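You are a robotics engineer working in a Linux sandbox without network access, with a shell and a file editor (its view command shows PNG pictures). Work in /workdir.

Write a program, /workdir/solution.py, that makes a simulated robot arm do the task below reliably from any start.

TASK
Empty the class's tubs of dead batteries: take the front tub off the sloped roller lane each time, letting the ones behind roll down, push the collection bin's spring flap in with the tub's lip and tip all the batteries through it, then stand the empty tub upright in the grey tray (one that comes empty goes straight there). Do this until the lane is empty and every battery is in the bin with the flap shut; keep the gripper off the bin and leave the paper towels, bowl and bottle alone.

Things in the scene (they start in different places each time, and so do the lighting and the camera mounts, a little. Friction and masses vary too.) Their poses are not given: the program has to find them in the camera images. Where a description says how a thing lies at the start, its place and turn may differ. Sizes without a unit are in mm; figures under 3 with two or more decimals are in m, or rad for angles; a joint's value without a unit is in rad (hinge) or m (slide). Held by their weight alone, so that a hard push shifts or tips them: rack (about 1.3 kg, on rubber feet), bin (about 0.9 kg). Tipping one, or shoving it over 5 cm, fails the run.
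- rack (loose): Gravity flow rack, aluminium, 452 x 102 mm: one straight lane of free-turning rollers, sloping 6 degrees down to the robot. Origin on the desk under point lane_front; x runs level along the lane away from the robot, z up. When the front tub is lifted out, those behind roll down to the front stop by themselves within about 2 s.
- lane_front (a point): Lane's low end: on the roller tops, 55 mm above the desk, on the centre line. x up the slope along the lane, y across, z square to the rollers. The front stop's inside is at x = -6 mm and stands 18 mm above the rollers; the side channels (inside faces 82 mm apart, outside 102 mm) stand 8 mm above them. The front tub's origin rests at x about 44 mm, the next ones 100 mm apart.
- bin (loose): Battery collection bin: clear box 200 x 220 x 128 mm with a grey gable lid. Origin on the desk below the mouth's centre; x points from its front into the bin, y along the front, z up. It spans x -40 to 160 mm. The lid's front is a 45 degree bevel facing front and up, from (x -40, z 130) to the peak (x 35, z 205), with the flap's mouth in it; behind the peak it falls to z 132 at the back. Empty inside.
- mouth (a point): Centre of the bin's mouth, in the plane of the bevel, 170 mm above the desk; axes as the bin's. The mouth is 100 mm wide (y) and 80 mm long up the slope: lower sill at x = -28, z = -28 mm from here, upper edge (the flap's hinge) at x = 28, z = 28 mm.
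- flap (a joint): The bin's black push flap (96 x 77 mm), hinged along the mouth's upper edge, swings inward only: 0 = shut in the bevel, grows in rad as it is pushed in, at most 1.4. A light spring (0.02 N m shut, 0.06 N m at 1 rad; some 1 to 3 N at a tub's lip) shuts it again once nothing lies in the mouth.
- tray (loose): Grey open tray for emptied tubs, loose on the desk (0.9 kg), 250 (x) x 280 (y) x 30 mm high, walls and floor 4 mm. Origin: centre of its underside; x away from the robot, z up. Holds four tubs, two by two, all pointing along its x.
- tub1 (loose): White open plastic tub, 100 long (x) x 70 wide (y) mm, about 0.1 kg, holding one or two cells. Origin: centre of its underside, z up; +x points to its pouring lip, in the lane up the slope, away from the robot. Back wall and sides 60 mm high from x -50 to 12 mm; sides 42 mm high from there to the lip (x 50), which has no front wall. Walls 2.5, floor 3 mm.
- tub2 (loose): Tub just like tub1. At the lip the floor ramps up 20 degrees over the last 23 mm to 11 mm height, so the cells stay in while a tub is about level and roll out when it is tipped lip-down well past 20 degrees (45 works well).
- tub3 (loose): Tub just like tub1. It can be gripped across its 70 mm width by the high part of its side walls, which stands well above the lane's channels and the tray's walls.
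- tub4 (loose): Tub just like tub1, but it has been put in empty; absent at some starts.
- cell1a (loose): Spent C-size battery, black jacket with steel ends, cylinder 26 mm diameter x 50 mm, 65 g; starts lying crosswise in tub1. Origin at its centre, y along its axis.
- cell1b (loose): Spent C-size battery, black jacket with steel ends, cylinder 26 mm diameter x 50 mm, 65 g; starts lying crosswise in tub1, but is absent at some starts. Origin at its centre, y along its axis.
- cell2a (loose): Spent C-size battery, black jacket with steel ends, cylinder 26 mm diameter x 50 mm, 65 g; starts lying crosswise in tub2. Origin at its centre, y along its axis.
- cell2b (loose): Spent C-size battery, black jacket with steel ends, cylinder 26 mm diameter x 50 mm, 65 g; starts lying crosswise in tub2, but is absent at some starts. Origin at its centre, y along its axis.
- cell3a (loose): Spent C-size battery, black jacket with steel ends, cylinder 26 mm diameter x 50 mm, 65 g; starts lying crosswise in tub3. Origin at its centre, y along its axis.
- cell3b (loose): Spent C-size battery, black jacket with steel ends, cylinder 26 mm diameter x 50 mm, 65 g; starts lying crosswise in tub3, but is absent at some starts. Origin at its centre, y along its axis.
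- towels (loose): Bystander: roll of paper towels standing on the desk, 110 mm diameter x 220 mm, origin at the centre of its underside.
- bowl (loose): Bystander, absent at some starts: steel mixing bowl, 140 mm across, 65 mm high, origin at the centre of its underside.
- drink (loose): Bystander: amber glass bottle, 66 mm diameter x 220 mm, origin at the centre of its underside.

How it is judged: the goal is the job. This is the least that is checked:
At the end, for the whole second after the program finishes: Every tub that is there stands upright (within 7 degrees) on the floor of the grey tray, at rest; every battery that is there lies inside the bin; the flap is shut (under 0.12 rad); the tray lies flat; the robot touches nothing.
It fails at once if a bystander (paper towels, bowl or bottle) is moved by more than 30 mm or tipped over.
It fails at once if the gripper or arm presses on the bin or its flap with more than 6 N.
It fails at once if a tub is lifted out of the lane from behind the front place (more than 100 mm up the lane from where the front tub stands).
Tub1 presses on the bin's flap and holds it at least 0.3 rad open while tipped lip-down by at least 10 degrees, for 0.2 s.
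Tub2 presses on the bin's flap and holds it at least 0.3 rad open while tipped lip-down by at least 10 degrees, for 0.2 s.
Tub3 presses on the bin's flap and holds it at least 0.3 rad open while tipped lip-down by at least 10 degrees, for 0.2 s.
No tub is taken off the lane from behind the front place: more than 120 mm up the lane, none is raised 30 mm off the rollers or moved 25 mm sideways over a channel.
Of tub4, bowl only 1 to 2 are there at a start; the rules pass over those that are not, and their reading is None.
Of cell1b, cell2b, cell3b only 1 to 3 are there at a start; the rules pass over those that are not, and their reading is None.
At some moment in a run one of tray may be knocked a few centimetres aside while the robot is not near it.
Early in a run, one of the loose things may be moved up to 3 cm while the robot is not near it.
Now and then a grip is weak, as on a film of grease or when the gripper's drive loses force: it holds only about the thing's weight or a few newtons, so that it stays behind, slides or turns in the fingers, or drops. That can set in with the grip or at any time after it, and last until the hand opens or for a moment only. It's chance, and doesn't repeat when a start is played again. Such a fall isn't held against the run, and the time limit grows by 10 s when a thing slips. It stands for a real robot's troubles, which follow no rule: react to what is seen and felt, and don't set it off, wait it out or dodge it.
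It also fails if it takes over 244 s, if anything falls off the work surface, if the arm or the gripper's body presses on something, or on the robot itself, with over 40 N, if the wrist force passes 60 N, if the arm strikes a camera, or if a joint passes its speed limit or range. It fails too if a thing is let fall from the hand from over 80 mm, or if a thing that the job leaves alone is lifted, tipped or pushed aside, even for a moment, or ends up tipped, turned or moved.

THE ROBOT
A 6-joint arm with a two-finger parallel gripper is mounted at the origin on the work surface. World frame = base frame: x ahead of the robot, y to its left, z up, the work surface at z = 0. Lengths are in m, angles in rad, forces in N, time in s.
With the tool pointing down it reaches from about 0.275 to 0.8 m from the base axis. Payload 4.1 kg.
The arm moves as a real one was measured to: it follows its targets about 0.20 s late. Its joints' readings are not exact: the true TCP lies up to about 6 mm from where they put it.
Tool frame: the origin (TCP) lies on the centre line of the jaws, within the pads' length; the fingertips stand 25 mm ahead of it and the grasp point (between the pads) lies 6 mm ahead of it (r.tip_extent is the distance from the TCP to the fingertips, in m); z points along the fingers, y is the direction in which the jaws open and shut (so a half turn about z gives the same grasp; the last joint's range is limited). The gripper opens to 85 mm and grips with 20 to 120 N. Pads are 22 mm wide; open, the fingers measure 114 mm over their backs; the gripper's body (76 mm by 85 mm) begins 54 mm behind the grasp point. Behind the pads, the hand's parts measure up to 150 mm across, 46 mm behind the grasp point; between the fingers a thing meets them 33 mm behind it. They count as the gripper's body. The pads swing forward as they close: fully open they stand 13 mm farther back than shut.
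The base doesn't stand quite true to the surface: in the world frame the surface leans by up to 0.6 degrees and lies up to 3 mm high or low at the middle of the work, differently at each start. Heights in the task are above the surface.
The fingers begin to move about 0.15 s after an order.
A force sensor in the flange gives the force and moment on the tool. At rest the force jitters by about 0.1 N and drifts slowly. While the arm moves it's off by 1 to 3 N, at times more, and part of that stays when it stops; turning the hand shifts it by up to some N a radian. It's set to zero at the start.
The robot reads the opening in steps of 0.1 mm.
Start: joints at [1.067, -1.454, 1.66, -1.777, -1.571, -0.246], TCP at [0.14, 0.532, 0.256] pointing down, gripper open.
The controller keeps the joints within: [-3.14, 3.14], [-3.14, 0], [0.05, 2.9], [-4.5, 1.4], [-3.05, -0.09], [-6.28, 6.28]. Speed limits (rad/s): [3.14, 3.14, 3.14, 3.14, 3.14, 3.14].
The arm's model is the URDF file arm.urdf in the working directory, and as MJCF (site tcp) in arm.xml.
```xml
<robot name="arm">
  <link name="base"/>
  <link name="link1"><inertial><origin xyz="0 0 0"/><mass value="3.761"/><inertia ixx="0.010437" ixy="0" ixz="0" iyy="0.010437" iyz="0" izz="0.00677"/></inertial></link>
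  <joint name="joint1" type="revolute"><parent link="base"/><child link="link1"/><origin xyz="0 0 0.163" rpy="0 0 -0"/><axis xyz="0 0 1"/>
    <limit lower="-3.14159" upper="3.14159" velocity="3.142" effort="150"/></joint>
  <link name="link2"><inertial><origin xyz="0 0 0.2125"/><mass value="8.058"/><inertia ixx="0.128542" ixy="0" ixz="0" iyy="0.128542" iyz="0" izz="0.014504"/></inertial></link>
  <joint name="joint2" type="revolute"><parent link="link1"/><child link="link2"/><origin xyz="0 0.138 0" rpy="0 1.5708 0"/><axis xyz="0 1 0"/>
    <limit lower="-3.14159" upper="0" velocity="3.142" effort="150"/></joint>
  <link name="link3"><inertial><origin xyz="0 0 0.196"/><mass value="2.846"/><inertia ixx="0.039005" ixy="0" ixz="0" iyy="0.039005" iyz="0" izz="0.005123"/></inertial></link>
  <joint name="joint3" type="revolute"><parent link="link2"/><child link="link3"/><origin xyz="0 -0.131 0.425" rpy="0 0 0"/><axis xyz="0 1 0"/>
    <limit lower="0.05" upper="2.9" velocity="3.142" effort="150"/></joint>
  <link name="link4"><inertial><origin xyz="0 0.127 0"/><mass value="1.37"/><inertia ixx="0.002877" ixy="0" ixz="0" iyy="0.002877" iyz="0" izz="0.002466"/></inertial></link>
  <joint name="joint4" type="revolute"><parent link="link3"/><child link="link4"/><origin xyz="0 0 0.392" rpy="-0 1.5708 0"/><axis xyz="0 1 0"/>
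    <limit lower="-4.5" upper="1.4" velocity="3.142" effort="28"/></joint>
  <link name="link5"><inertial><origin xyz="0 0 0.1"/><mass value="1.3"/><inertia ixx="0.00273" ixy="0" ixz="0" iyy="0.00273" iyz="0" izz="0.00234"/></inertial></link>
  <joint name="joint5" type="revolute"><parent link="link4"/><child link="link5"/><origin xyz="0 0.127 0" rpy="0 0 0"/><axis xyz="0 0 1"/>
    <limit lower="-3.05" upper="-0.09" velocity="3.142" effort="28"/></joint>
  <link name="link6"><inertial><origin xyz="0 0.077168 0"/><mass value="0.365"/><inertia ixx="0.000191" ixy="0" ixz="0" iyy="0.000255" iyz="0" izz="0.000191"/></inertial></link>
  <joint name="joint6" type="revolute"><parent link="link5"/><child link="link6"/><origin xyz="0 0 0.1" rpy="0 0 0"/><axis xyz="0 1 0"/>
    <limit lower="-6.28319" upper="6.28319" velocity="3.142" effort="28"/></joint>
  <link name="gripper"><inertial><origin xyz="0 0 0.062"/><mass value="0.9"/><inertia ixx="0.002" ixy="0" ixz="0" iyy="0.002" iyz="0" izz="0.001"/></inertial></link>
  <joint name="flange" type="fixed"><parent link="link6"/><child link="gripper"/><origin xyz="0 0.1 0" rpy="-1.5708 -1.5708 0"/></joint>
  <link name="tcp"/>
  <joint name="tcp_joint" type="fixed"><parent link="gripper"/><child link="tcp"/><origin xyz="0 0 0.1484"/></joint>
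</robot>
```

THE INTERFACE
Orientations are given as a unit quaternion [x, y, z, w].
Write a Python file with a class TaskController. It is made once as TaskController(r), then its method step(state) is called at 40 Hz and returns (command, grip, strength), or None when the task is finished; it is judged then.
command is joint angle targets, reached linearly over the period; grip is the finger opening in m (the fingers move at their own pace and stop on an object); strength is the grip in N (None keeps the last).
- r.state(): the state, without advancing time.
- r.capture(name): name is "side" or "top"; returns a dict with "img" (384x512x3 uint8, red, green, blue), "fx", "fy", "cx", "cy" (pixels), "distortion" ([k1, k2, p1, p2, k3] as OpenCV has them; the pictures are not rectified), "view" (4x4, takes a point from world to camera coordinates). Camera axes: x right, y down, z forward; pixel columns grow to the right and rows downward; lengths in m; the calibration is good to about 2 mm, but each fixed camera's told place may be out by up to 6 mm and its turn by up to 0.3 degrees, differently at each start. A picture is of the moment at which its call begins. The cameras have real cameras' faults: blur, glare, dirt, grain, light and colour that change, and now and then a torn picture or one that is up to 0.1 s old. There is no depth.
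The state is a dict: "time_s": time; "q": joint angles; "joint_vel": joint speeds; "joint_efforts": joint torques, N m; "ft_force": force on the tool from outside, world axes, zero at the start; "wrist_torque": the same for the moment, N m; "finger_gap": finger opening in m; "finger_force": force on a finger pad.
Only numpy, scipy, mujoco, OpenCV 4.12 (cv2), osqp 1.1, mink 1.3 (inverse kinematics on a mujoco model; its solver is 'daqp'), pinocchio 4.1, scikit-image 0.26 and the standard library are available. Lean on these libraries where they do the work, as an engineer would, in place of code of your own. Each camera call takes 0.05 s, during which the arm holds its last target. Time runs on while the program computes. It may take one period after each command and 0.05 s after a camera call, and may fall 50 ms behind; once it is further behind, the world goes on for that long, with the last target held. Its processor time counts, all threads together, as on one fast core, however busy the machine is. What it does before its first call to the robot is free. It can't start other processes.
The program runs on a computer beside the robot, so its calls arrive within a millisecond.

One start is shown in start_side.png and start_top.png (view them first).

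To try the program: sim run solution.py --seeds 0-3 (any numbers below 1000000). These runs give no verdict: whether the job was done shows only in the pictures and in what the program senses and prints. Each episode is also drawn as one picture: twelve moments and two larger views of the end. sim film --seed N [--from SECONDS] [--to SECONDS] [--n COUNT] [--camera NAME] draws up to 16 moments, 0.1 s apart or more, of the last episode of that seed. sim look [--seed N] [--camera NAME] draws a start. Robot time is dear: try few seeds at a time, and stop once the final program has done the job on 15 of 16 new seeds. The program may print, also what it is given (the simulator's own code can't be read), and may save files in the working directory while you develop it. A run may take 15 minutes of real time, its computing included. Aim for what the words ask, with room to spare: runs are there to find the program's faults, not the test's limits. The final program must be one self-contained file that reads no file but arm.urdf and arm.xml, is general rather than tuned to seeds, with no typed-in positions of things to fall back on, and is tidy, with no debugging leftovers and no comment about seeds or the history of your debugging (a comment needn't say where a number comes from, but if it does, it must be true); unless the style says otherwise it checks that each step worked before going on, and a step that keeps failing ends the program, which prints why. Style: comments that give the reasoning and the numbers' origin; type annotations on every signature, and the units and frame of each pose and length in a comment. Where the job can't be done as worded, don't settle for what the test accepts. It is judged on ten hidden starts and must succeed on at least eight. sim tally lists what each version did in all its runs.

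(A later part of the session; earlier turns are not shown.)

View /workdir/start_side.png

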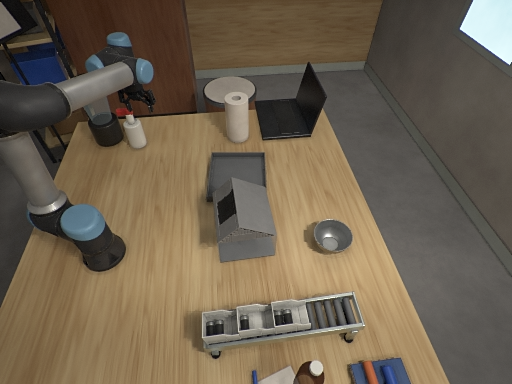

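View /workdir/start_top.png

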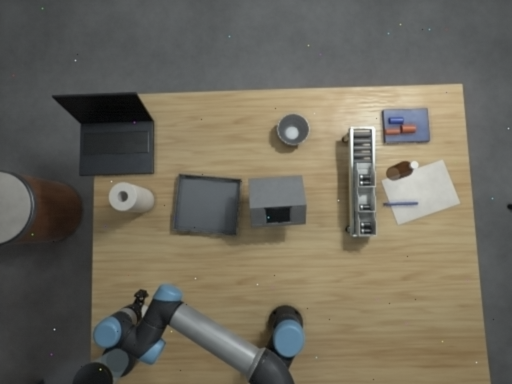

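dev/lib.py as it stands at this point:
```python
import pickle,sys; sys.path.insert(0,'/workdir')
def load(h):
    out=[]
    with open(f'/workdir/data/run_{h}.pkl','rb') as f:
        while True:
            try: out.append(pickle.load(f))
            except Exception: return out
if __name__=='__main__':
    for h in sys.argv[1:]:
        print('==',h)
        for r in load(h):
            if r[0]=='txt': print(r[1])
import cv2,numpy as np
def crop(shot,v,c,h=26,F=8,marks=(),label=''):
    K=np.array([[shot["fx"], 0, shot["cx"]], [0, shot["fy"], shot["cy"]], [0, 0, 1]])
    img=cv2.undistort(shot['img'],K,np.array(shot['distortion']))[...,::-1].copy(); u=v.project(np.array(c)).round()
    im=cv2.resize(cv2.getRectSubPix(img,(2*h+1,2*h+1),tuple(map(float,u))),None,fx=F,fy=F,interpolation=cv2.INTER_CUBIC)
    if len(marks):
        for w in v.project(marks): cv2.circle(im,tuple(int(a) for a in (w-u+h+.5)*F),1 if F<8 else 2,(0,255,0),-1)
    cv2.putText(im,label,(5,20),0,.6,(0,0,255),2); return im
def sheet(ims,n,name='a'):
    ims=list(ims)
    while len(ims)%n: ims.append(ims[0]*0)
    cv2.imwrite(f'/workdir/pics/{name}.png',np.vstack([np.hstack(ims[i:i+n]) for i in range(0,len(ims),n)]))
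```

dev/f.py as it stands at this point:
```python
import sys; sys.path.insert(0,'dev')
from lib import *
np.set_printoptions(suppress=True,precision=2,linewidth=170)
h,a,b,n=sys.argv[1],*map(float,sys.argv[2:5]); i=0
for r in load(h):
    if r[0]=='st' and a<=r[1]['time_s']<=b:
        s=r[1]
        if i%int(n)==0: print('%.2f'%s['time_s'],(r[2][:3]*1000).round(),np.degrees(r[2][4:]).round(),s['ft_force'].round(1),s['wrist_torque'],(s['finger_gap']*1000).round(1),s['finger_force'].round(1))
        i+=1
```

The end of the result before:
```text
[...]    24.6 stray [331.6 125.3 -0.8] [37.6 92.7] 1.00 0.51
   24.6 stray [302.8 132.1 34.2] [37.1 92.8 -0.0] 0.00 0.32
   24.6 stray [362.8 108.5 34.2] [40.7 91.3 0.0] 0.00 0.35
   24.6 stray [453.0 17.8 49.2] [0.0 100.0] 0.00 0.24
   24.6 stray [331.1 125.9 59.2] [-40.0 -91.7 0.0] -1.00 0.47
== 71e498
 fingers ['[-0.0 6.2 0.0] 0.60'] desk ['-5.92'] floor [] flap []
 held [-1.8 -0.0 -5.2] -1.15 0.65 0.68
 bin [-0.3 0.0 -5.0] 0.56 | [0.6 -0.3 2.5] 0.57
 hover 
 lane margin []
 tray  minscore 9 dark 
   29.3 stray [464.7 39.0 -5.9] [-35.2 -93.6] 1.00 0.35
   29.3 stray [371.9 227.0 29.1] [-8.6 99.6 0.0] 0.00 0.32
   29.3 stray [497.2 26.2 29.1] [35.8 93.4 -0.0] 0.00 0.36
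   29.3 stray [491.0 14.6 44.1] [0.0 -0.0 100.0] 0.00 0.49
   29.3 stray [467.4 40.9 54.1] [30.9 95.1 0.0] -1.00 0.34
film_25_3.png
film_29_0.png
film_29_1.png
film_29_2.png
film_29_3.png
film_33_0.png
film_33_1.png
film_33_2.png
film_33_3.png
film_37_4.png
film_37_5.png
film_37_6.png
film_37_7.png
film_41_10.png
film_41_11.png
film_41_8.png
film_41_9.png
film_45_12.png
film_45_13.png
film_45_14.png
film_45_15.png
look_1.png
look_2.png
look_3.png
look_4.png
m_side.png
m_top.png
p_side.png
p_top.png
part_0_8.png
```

View /workdir/pics/film_45_15.png

View /workdir/pics/film_45_12.png

```bash
cd /workdir && export OMP_NUM_THREADS=1 OPENBLAS_NUM_THREADS=1; python dev/lib.py 30f201 | head -70 | grep -v place; python dev/f.py 30f201 27 33 4;  python dev/f.py 30f201 48 52 3
```

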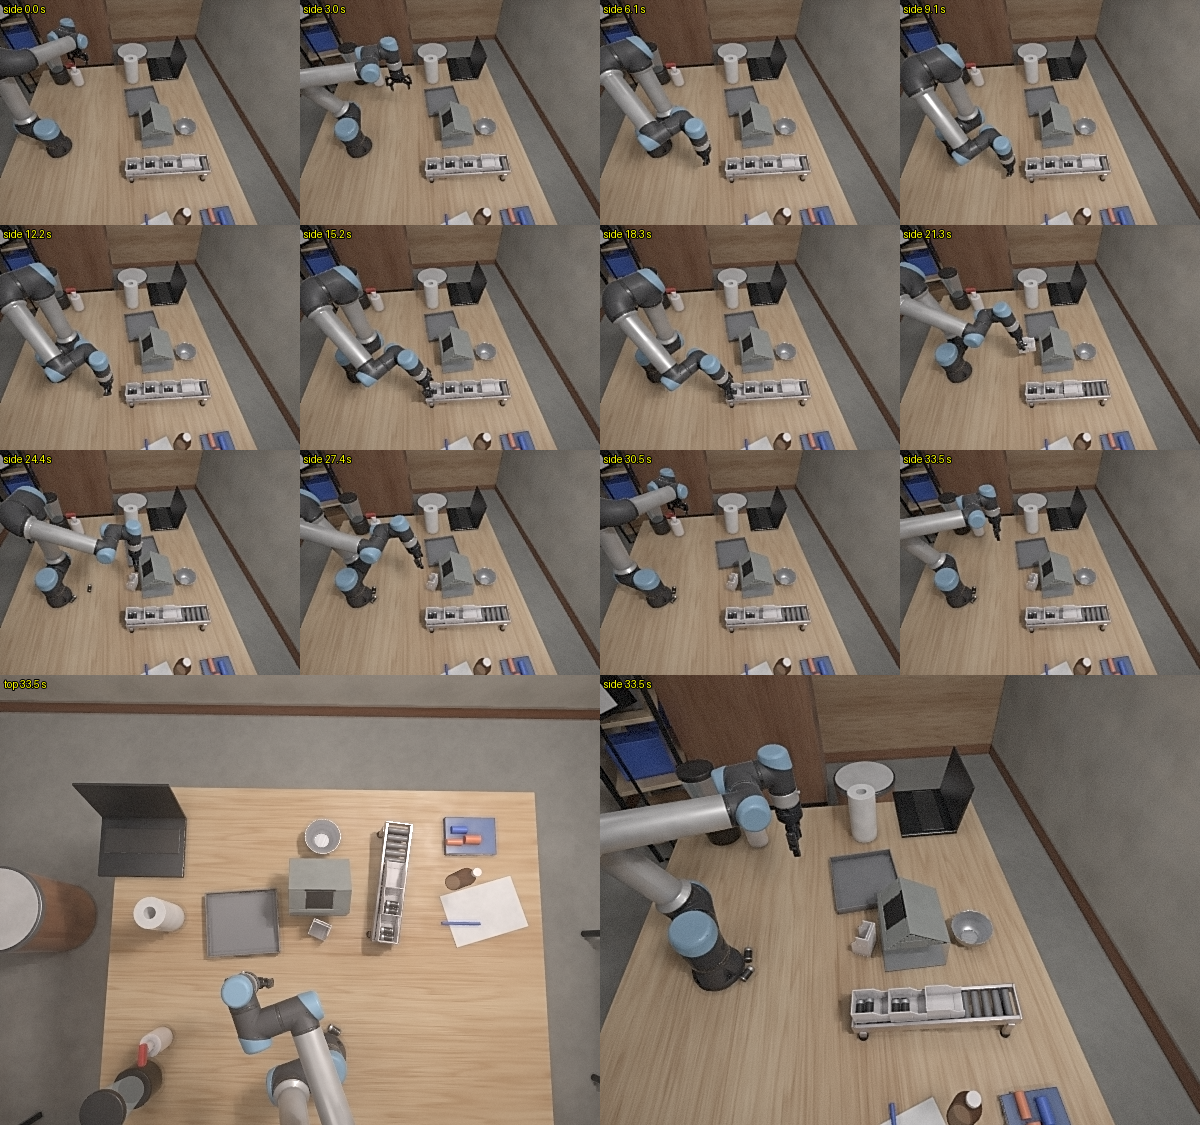

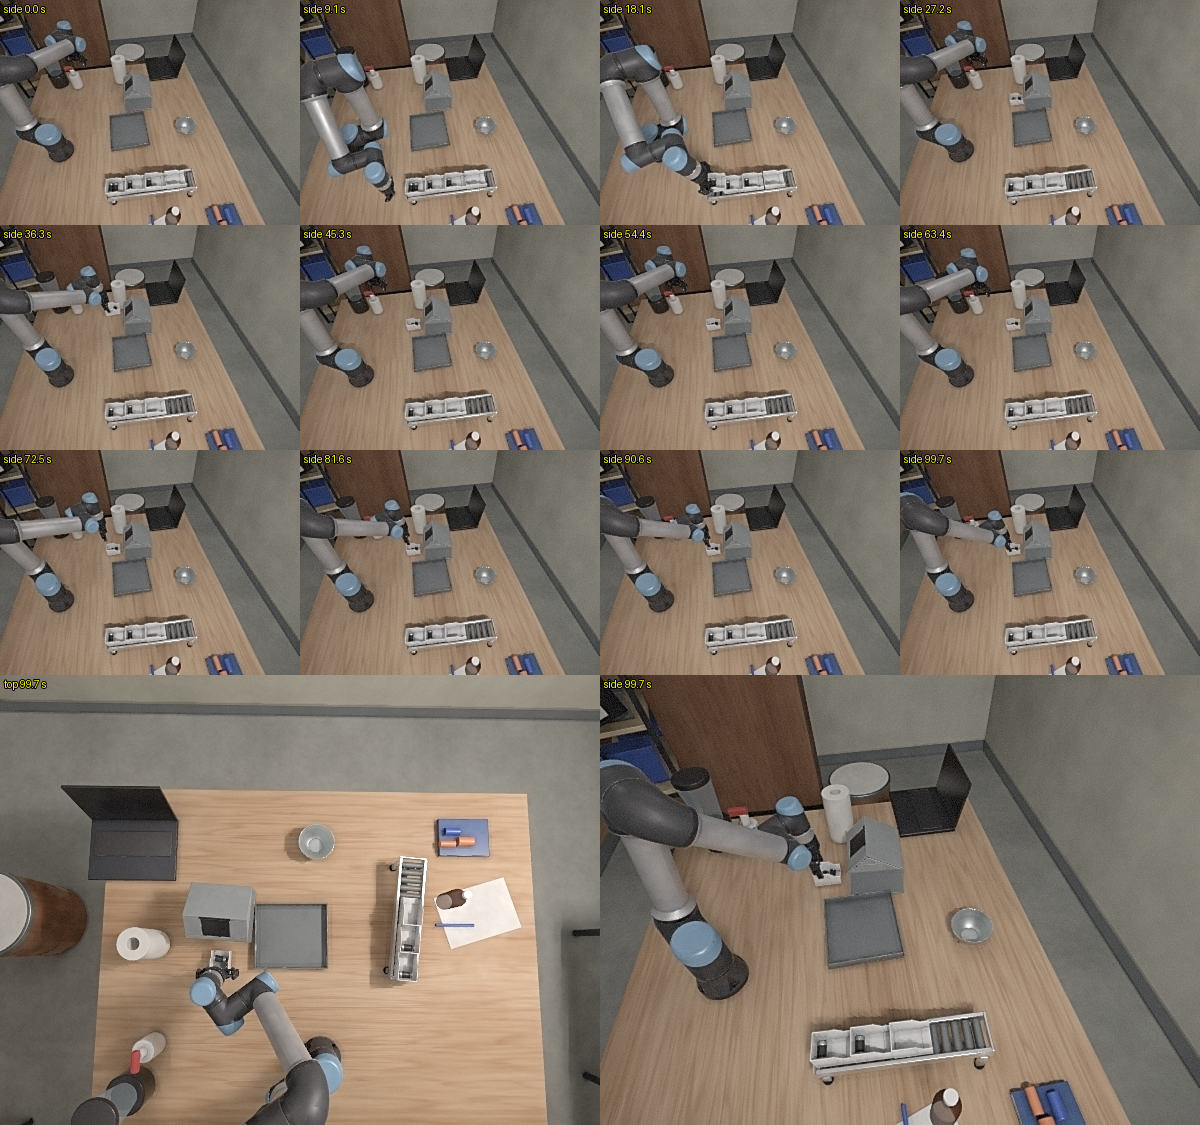

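```text
== 30f201
0.0 rack [301.5 -301.5 -72.9] 0.54
0.0 bin [468.5 381.0 -77.0] 0.53
0.0 tray [429.3 92.2 17.5] 0.62
4.3 fingers [-3.4 7.7 0.0] 0.59
10.3 desk -0.00
10.3 rack [303.3 -310.0 -0.0 -77.4] [-2.5 5.4 3.8 1.7 12.9]
10.3 bin [471.4 369.8 -0.0 -72.1] [-5.2 7.2 3.8 4.4 11.1]
10.3 tray [431.0 79.2 -0.0 12.6] [-4.1 3.6 3.8 3.3 14.7]
11.6 tray [20.1 24.9] 0.59
11.6 rack [0.0 0.9 7.5] 0.54
11.6 pick [346.7 -313.5 59.6 -0.0 -104.7 -69.9] [-17.0 44.9 -174.5]
20.8 bin [0.0 0.9 5.0] 0.55
20.8 held [-7.2 0.5 -7.1] -1.43 0.51 0.56
25.3 bin [0.4 -0.0 0.0] 0.53
25.3 tray [-0.0 0.3 -2.5] 0.59
25.3 rack [-0.0 0.3 -5.0] 0.55
25.3 stray [368.4 367.0 -0.0] [100.0 -2.6] 1.00 0.58
25.3 stray [370.8 335.7 35.0] [-100.0 0.6 0.0] 0.00 0.44
25.3 stray [367.3 337.4 35.0] [99.9 -4.5 -0.0] 0.00 0.47
25.3 stray [316.2 364.5 50.0] [-0.0 0.0 100.0] 0.00 0.28
25.3 stray [368.3 370.0 60.0] [99.9 -4.5 0.0] -1.00 0.48
28.5 pick [368.4 367.0 -0.0 -26.0] [-17.0 44.9 -174.5]
36.0 bin [-0.2 -0.0 0.0] 0.54
36.0 held [1.6 -0.1 -8.8] -4.01 0.51 0.52
41.0 floor 0.85
44.6 bin [0.1 0.3 -2.5] 0.55
44.6 tray [-0.2 -0.3 2.5] 0.59
44.6 rack [-0.0 0.3 0.0] 0.57
44.6 stray [344.3 370.2 -0.0] [100.0 -1.9] 1.00 0.61
44.6 stray [345.1 340.5 35.0] [-100.0 1.9 0.0] 0.00 0.47
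44.6 stray [343.3 340.7 35.0] [99.9 -3.2 -0.0] 0.00 0.49
44.6 stray [420.6 366.7 50.0] [0.0 -0.0 100.0] 0.00 0.26
44.6 stray [345.0 372.8 60.0] [99.9 -5.2 0.0] -1.00 0.51
47.4 pick [344.3 370.2 -0.0 -19.5] [-17.0 44.9 -174.5]
54.4 bin [-0.2 -0.3 2.5] 0.55
54.4 tray [-0.0] 0.59
54.4 rack [-0.0 -0.3 2.5] 0.57
54.4 stray [344.3 370.3 -0.0] [100.0 -1.9] 1.00 0.61
54.4 stray [345.1 340.5 35.0] [-100.0 2.6 0.0] 0.00 0.47
54.4 stray [343.3 341.3 35.0] [99.9 -3.2 -0.0] 0.00 0.49
54.4 stray [420.3 365.6 50.0] [0.0 -0.0 100.0] 0.00 0.27
54.4 stray [345.3 372.4 60.0] [99.8 -5.8 0.0] -1.00 0.51
56.9 pick [344.3 370.3 -0.0 -19.5] [-17.0 44.9 -174.5]
63.9 bin [0.1 0.3 -2.5] 0.55
63.9 tray [-0.0] 0.59
63.9 rack [0.0] 0.57
27.00 [142. 529. 257.] [ 0. 74.] [-1.   0.4 -0.3] [-0.   -0.04  0.01] 85.0 0.0
27.10 [146. 520. 257.] [ 0. 72.] [-0.9  1.3 -0.5] [ 0.01 -0.02 -0.01] 85.0 0.0
27.20 [155. 503. 259.] [ 0. 68.] [-1.8  1.4 -0.1] [0.05 0.   0.  ] 85.0 0.0
27.30 [168. 480. 261.] [ 0. 61.] [-0.9  1.4  0.1] [ 0.05  0.   -0.01] 85.0 0.0
27.40 [181. 455. 263.] [ 0. 55.] [-0.8  1.1  0.1] [0.07 0.01 0.02] 85.0 0.0
27.50 [195. 429. 265.] [ 0. 48.] [-1.3  2.3  0.2] [-0.02 -0.02 -0.01] 85.0 0.0
27.60 [209. 403. 267.] [ 0. 41.] [-2.6  1.6 -0.2] [-0.04 -0.06  0.01] 85.0 0.0
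27.70 [222. 377. 269.] [ 0. 34.] [-2.4  1.8 -0.7] [-0.04 -0.06  0.01] 85.0 0.0
27.80 [236. 352. 271.] [ 0. 27.] [-1.8  1.4  0.6] [-0.06 -0.04 -0.  ] 85.0 0.0
27.90 [250. 326. 274.] [ 0. 20.] [-2.5  0.5  0.6] [-0.03 -0.03  0.03] 85.0 0.0
28.00 [263. 300. 276.] [ 0. 13.] [-1.1  1.3  0.7] [-0.06 -0.02  0.02] 85.0 0.0
28.10 [275. 278. 278.] [0. 7.] [-1.2  1.8  0.2] [-0.1  -0.05  0.03] 85.0 0.0
28.20 [284. 261. 279.] [0. 3.] [-0.3  1.5 -0.5] [-0.12 -0.06  0.03] 85.0 0.0
28.30 [289. 253. 280.] [0. 1.] [-0.2  0.7  0.5] [-0.19 -0.1   0.05] 85.0 0.0
28.40 [290. 250. 280.] [0. 0.] [0.8 1.2 0.1] [-0.19 -0.05  0.01] 85.0 0.0
28.50 [290. 250. 280.] [-0. -0.] [-0.5  1.3  0. ] [-0.18 -0.05  0.04] 85.0 0.0
28.60 [291. 252. 278.] [-0. -0.] [ 0.4  1.9 -0.1] [-0.15 -0.02  0.02] 85.0 0.0
28.70 [295. 260. 273.] [-1. -0.] [-0.4  1.4  0.1] [-0.14  0.    0.02] 85.0 0.0
28.80 [304. 278. 260.] [-2. -0.] [-0.9  0.7  1.6] [-0.15  0.01  0.05] 85.0 0.0
28.90 [318. 303. 242.] [-4. -1.] [-1.3  0.3  1.4] [-0.17  0.05  0.04] 85.0 0.0
29.00 [332. 330. 219.] [-7. -1.] [-0.6 -0.1  1.8] [-0.13  0.08  0.01] 85.0 0.0
29.10 [343. 351. 192.] [-9. -1.] [-0.3  1.4  1.3] [-0.06  0.1   0.02] 85.0 0.0
29.20 [349. 363. 160.] [-10.  -1.] [-0.1 -0.1  1.1] [0.04 0.1  0.04] 85.0 0.0
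29.30 [351. 367. 128.] [-10.  -1.] [1.3 2.1 1.4] [0.08 0.14 0.05] 85.0 0.0
29.40 [351. 367. 103.] [-10.  -1.] [0.  1.5 0.8] [0.08 0.2  0.03] 85.0 0.0
29.50 [351. 367.  91.] [-10.  -1.] [-0.5  1.8  0.3] [0.05 0.25 0.02] 85.0 0.0
29.60 [351. 367.  87.] [-10.  -1.] [-0.1  1.9 -0.5] [-0.02  0.29  0.02] 85.0 0.0
29.70 [351. 367.  87.] [-10.  -1.] [-0.2  1.7 -0.2] [-0.01  0.3   0.  ] 85.0 0.0
29.80 [351. 367.  87.] [-10.  -1.] [-0.2  1.1 -0.3] [-0.04  0.29 -0.01] 85.0 0.0
29.90 [351. 367.  87.] [-10.  -1.] [-0.2  1.3  0.1] [-0.05  0.27  0.02] 85.0 0.0
30.00 [351. 367.  87.] [-10.  -1.] [-0.1  1.1 -0.1] [-0.05  0.28  0.  ] 85.0 0.0
30.10 [351. 367.  86.] [-10.  -1.] [0.2 1.2 0.3] [-0.05  0.28 -0.  ] 85.0 0.0
30.20 [351. 367.  85.] [-10.  -1.] [0.  1.8 0.4] [-0.07  0.27  0.02] 85.0 0.0
30.30 [351. 367.  84.] [-10.  -1.] [-0.1  1.7 -0. ] [-0.08  0.28  0.02] 85.0 0.0
30.40 [351. 367.  82.] [-10.  -1.] [-0.4  1.2  0.6] [-0.04  0.27  0.01] 85.0 0.0
30.50 [351. 367.  81.] [-10.  -1.] [-0.5  1.7  0.8] [-0.07  0.25  0.02] 85.0 0.0
30.60 [351. 367.  80.] [-10.  -1.] [-0.9  0.7  0.2] [-0.03  0.25  0.03] 85.0 0.0
30.70 [351. 367.  78.] [-10.  -1.] [0.2 2.  0.8] [-0.03  0.27  0.01] 85.0 0.0
30.80 [351. 367.  77.] [-10.  -1.] [-0.3  2.5 -0.2] [-0.08  0.28  0.02] 85.0 0.0
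30.90 [351. 367.  75.] [-10.  -1.] [-0.5  1.6  0.4] [-0.04  0.26  0.02] 85.0 0.0
31.00 [351. 367.  74.] [-10.  -1.] [-0.4  2.  -0.1] [-0.07  0.27  0.03] 85.0 0.0
31.10 [351. 367.  73.] [-10.  -1.] [0.1 1.8 0.3] [-0.07  0.29  0.01] 85.0 0.0
31.20 [351. 367.  71.] [-10.  -1.] [0.3 1.1 0.6] [-0.02  0.29 -0.01] 85.0 0.0
31.30 [351. 367.  70.] [-10.  -1.] [0.3 1.3 0.3] [-0.05  0.29  0.01] 85.0 0.0
31.40 [351. 367.  69.] [-10.  -1.] [-0.6  1.4  0.8] [-0.03  0.27  0.02] 85.0 0.0
31.50 [351. 367.  69.] [-10.  -1.] [-0.4  2.   0.6] [0.07 0.25 0.04] 85.0 0.2
31.60 [351. 367.  68.] [-10.  -1.] [-0.5  1.9  0.8] [0.11 0.24 0.05] 85.0 0.3
31.70 [351. 367.  66.] [-10.  -1.] [-0.4  1.9  1.1] [0.13 0.25 0.04] 85.0 0.3
31.80 [351. 367.  63.] [-10.  -1.] [-0.1  1.4  0.9] [0.11 0.26 0.03] 85.0 0.3
31.90 [351. 367.  60.] [-10.  -1.] [0.  1.9 1.9] [0.13 0.25 0.02] 85.0 0.3
32.00 [351. 367.  57.] [-10.  -1.] [-0.2  1.9  1.8] [0.16 0.23 0.04] 85.0 0.3
32.10 [351. 367.  54.] [-10.  -1.] [0.2 2.5 1.2] [0.13 0.27 0.02] 85.0 0.3
32.20 [351. 367.  51.] [-10.  -1.] [0.2 1.8 1. ] [0.1  0.25 0.02] 85.0 0.3
32.30 [351. 367.  48.] [-10.  -1.] [0.1 1.8 1.4] [0.11 0.26 0.02] 85.0 0.3
32.40 [351. 367.  46.] [-10.  -1.] [0.2 1.6 0.8] [0.15 0.24 0.03] 85.0 0.3
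32.50 [351. 367.  45.] [-10.  -1.] [0.2 2.1 0.2] [0.08 0.29 0.02] 85.0 0.3
32.60 [351. 367.  45.] [-10.  -1.] [0.4 2.5 0.3] [0.08 0.27 0.02] 85.0 0.3
32.70 [351. 367.  45.] [-10.  -1.] [0.3 2.  1.2] [0.13 0.27 0.01] 85.0 0.3
32.80 [351. 367.  45.] [-10.  -1.] [-0.3  1.6  0.9] [0.13 0.27 0.02] 85.0 0.3
32.90 [351. 367.  45.] [-10.  -1.] [-0.   1.9  0.8] [0.09 0.26 0.04] 85.0 0.3
33.00 [351. 367.  45.] [-10.  -1.] [-0.2  2.2  0.7] [0.1  0.26 0.04] 85.0 0.3
48.00 [320. 346. 203.] [-8. -1.] [-0.2  1.3  1.7] [-0.11  0.08  0.02] 85.0 0.0
48.08 [324. 359. 181.] [-9. -1.] [-0.8  2.1  2. ] [-0.02  0.08  0.03] 85.0 0.0
48.15 [326. 366. 156.] [-10.  -1.] [0.2 1.8 2.2] [0.06 0.14 0.01] 85.0 0.0
48.23 [327. 370. 131.] [-10.  -1.] [-0.8  2.8  1.5] [0.09 0.15 0.04] 85.0 0.0
48.30 [327. 371. 111.] [-10.  -1.] [0.2 1.8 0.4] [0.12 0.2  0.05] 85.0 0.0
48.38 [327. 371.  97.] [-10.  -1.] [-0.   2.1  0.4] [0.08 0.23 0.02] 85.0 0.0
48.45 [327. 371.  90.] [-10.  -1.] [ 0.4  1.4 -0.2] [0.05 0.28 0.02] 85.0 0.0
48.52 [327. 371.  87.] [-10.  -1.] [ 0.1  2.6 -0.5] [-0.04  0.29  0.03] 85.0 0.0
48.60 [327. 371.  87.] [-10.  -1.] [-0.1  2.1 -0.6] [-0.03  0.31  0.01] 85.0 0.0
48.67 [327. 371.  87.] [-10.  -1.] [-0.4  1.4 -0.1] [-0.02  0.3   0.01] 85.0 0.0
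48.75 [327. 371.  87.] [-10.  -1.] [-0.3  1.   0.3] [-0.03  0.28  0.02] 85.0 0.0
48.83 [327. 371.  87.] [-10.  -1.] [-0.5  1.1  0.6] [-0.04  0.27  0.03] 85.0 0.0
48.90 [327. 371.  87.] [-10.  -1.] [-0.1  1.5  0.7] [-0.02  0.28  0.02] 85.0 0.0
48.98 [327. 371.  87.] [-10.  -1.] [-0.8  1.7  1.2] [-0.04  0.25  0.04] 85.0 0.0
49.05 [327. 371.  86.] [-10.  -1.] [-0.4  1.7  1.2] [-0.03  0.25  0.01] 85.0 0.0
49.12 [327. 371.  86.] [-10.  -1.] [-0.2  1.2  1.1] [-0.03  0.27  0.02] 85.0 0.0
49.20 [327. 371.  84.] [-10.  -1.] [0.  1.5 0.6] [-0.06  0.28  0.03] 85.0 0.0
49.27 [327. 371.  83.] [-10.  -1.] [-0.2  1.9  1.2] [-0.05  0.26  0.02] 85.0 0.0
49.35 [327. 371.  82.] [-10.  -1.] [0.  1.7 0.7] [-0.04  0.3  -0.  ] 85.0 0.0
49.42 [327. 371.  81.] [-10.  -1.] [0.2 2.2 1. ] [-0.09  0.28  0.  ] 85.0 0.0
49.50 [327. 371.  80.] [-10.  -1.] [-0.1  1.8  0.1] [-0.07  0.27  0.02] 85.0 0.0
49.58 [327. 371.  79.] [-10.  -1.] [-0.   1.6  0.4] [-0.07  0.26  0.02] 85.0 0.0
49.65 [327. 371.  78.] [-10.  -1.] [-0.5  1.5  1.1] [-0.05  0.27  0.02] 85.0 0.0
49.73 [327. 371.  77.] [-10.  -1.] [-0.7  1.3  1.1] [-0.03  0.26  0.02] 85.0 0.0
49.80 [327. 371.  76.] [-10.  -1.] [-0.1  1.9  0.8] [-0.05  0.29  0.01] 85.0 0.0
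49.88 [327. 371.  75.] [-10.  -1.] [0.  0.9 0.4] [-0.03  0.27  0.01] 85.0 0.0
49.95 [327. 371.  74.] [-10.  -1.] [-0.1  1.   0.7] [-0.04  0.28  0.01] 85.0 0.0
50.02 [327. 371.  73.] [-10.  -1.] [-0.3  1.  -0.2] [-0.08  0.27  0.02] 85.0 0.0
50.10 [327. 371.  72.] [-10.  -1.] [-0.4  1.7 -0.1] [-0.07  0.26  0.02] 85.0 0.0
50.17 [327. 371.  71.] [-10.  -1.] [-0.3  2.1  0.1] [-0.1   0.26  0.03] 85.0 0.0
50.25 [327. 371.  70.] [-10.  -1.] [-0.1  2.4  0.1] [-0.08  0.27  0.03] 85.0 0.0
50.33 [327. 371.  69.] [-10.  -1.] [-0.1  1.6  0.4] [-0.06  0.26  0.01] 85.0 0.0
50.40 [327. 371.  69.] [-10.  -1.] [-0.1  1.6  0.5] [-0.06  0.27  0.02] 85.0 0.0
50.48 [327. 371.  69.] [-10.  -1.] [-0.3  1.8  1.7] [-0.01  0.23  0.02] 85.0 0.8
50.55 [327. 371.  68.] [-10.  -1.] [-0.7  1.1  4.2] [-0.02  0.31  0.02] 85.0 1.9
50.62 [327. 371.  70.] [-10.  -1.] [-1.4  0.4  6. ] [-0.03  0.4   0.03] 85.0 2.7
50.70 [327. 371.  70.] [-10.  -1.] [-2.   0.   6.4] [-0.03  0.43  0.06] 85.0 3.0
50.77 [327. 371.  70.] [-10.  -1.] [-1.4  0.5  4.5] [-0.08  0.36  0.04] 85.0 2.1
50.85 [327. 371.  70.] [-10.  -1.] [-1.2  0.5  3.4] [-0.07  0.33  0.04] 85.0 1.5
50.92 [327. 371.  70.] [-10.  -1.] [-1.4  0.9  3. ] [-0.07  0.31  0.05] 85.0 1.3
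51.00 [327. 371.  70.] [-10.  -1.] [-1.2  1.   2.9] [-0.06  0.3   0.03] 85.0 1.1
51.08 [327. 371.  70.] [-10.  -1.] [-1.2  0.8  2.5] [-0.06  0.29  0.04] 85.0 1.1
51.15 [327. 371.  70.] [-10.  -1.] [-1.3  0.9  2.6] [-0.05  0.3   0.04] 85.0 1.1
51.23 [327. 371.  70.] [-10.  -1.] [-1.2  0.8  2.7] [-0.05  0.3   0.02] 85.0 1.0
51.30 [327. 371.  70.] [-10.  -1.] [-1.3  0.9  2.7] [-0.06  0.31  0.04] 85.0 1.0
51.38 [327. 371.  70.] [-10.  -1.] [-1.4  0.8  2.5] [-0.04  0.29  0.03] 85.0 1.0
51.45 [327. 371.  71.] [-10.  -1.] [-1.4  0.9  2.3] [-0.05  0.3   0.03] 85.0 1.0
51.52 [327. 371.  75.] [-10.  -1.] [-0.9  1.4  0.8] [-0.08  0.29  0.04] 85.0 0.4
51.60 [327. 371.  81.] [-10.  -1.] [-0.6  1.5 -0.1] [-0.08  0.27  0.01] 85.0 0.0
51.67 [327. 371.  89.] [-10.  -1.] [-0.4  1.3 -0.6] [-0.08  0.29  0.02] 85.0 0.0
51.75 [327. 371.  99.] [-10.  -1.] [-0.7  1.  -0.3] [-0.04  0.27  0.01] 85.0 0.0
51.83 [327. 371. 108.] [-10.  -1.] [ 0.2  1.  -0.7] [-0.06  0.29 -0.01] 85.0 0.0
51.90 [327. 371. 114.] [-10.  -1.] [0.4 1.5 0.1] [-0.06  0.29 -0.  ] 85.0 0.0
51.98 [327. 371. 118.] [-10.  -1.] [-0.2  1.4 -0.3] [-0.07  0.28  0.01] 85.0 0.0
```

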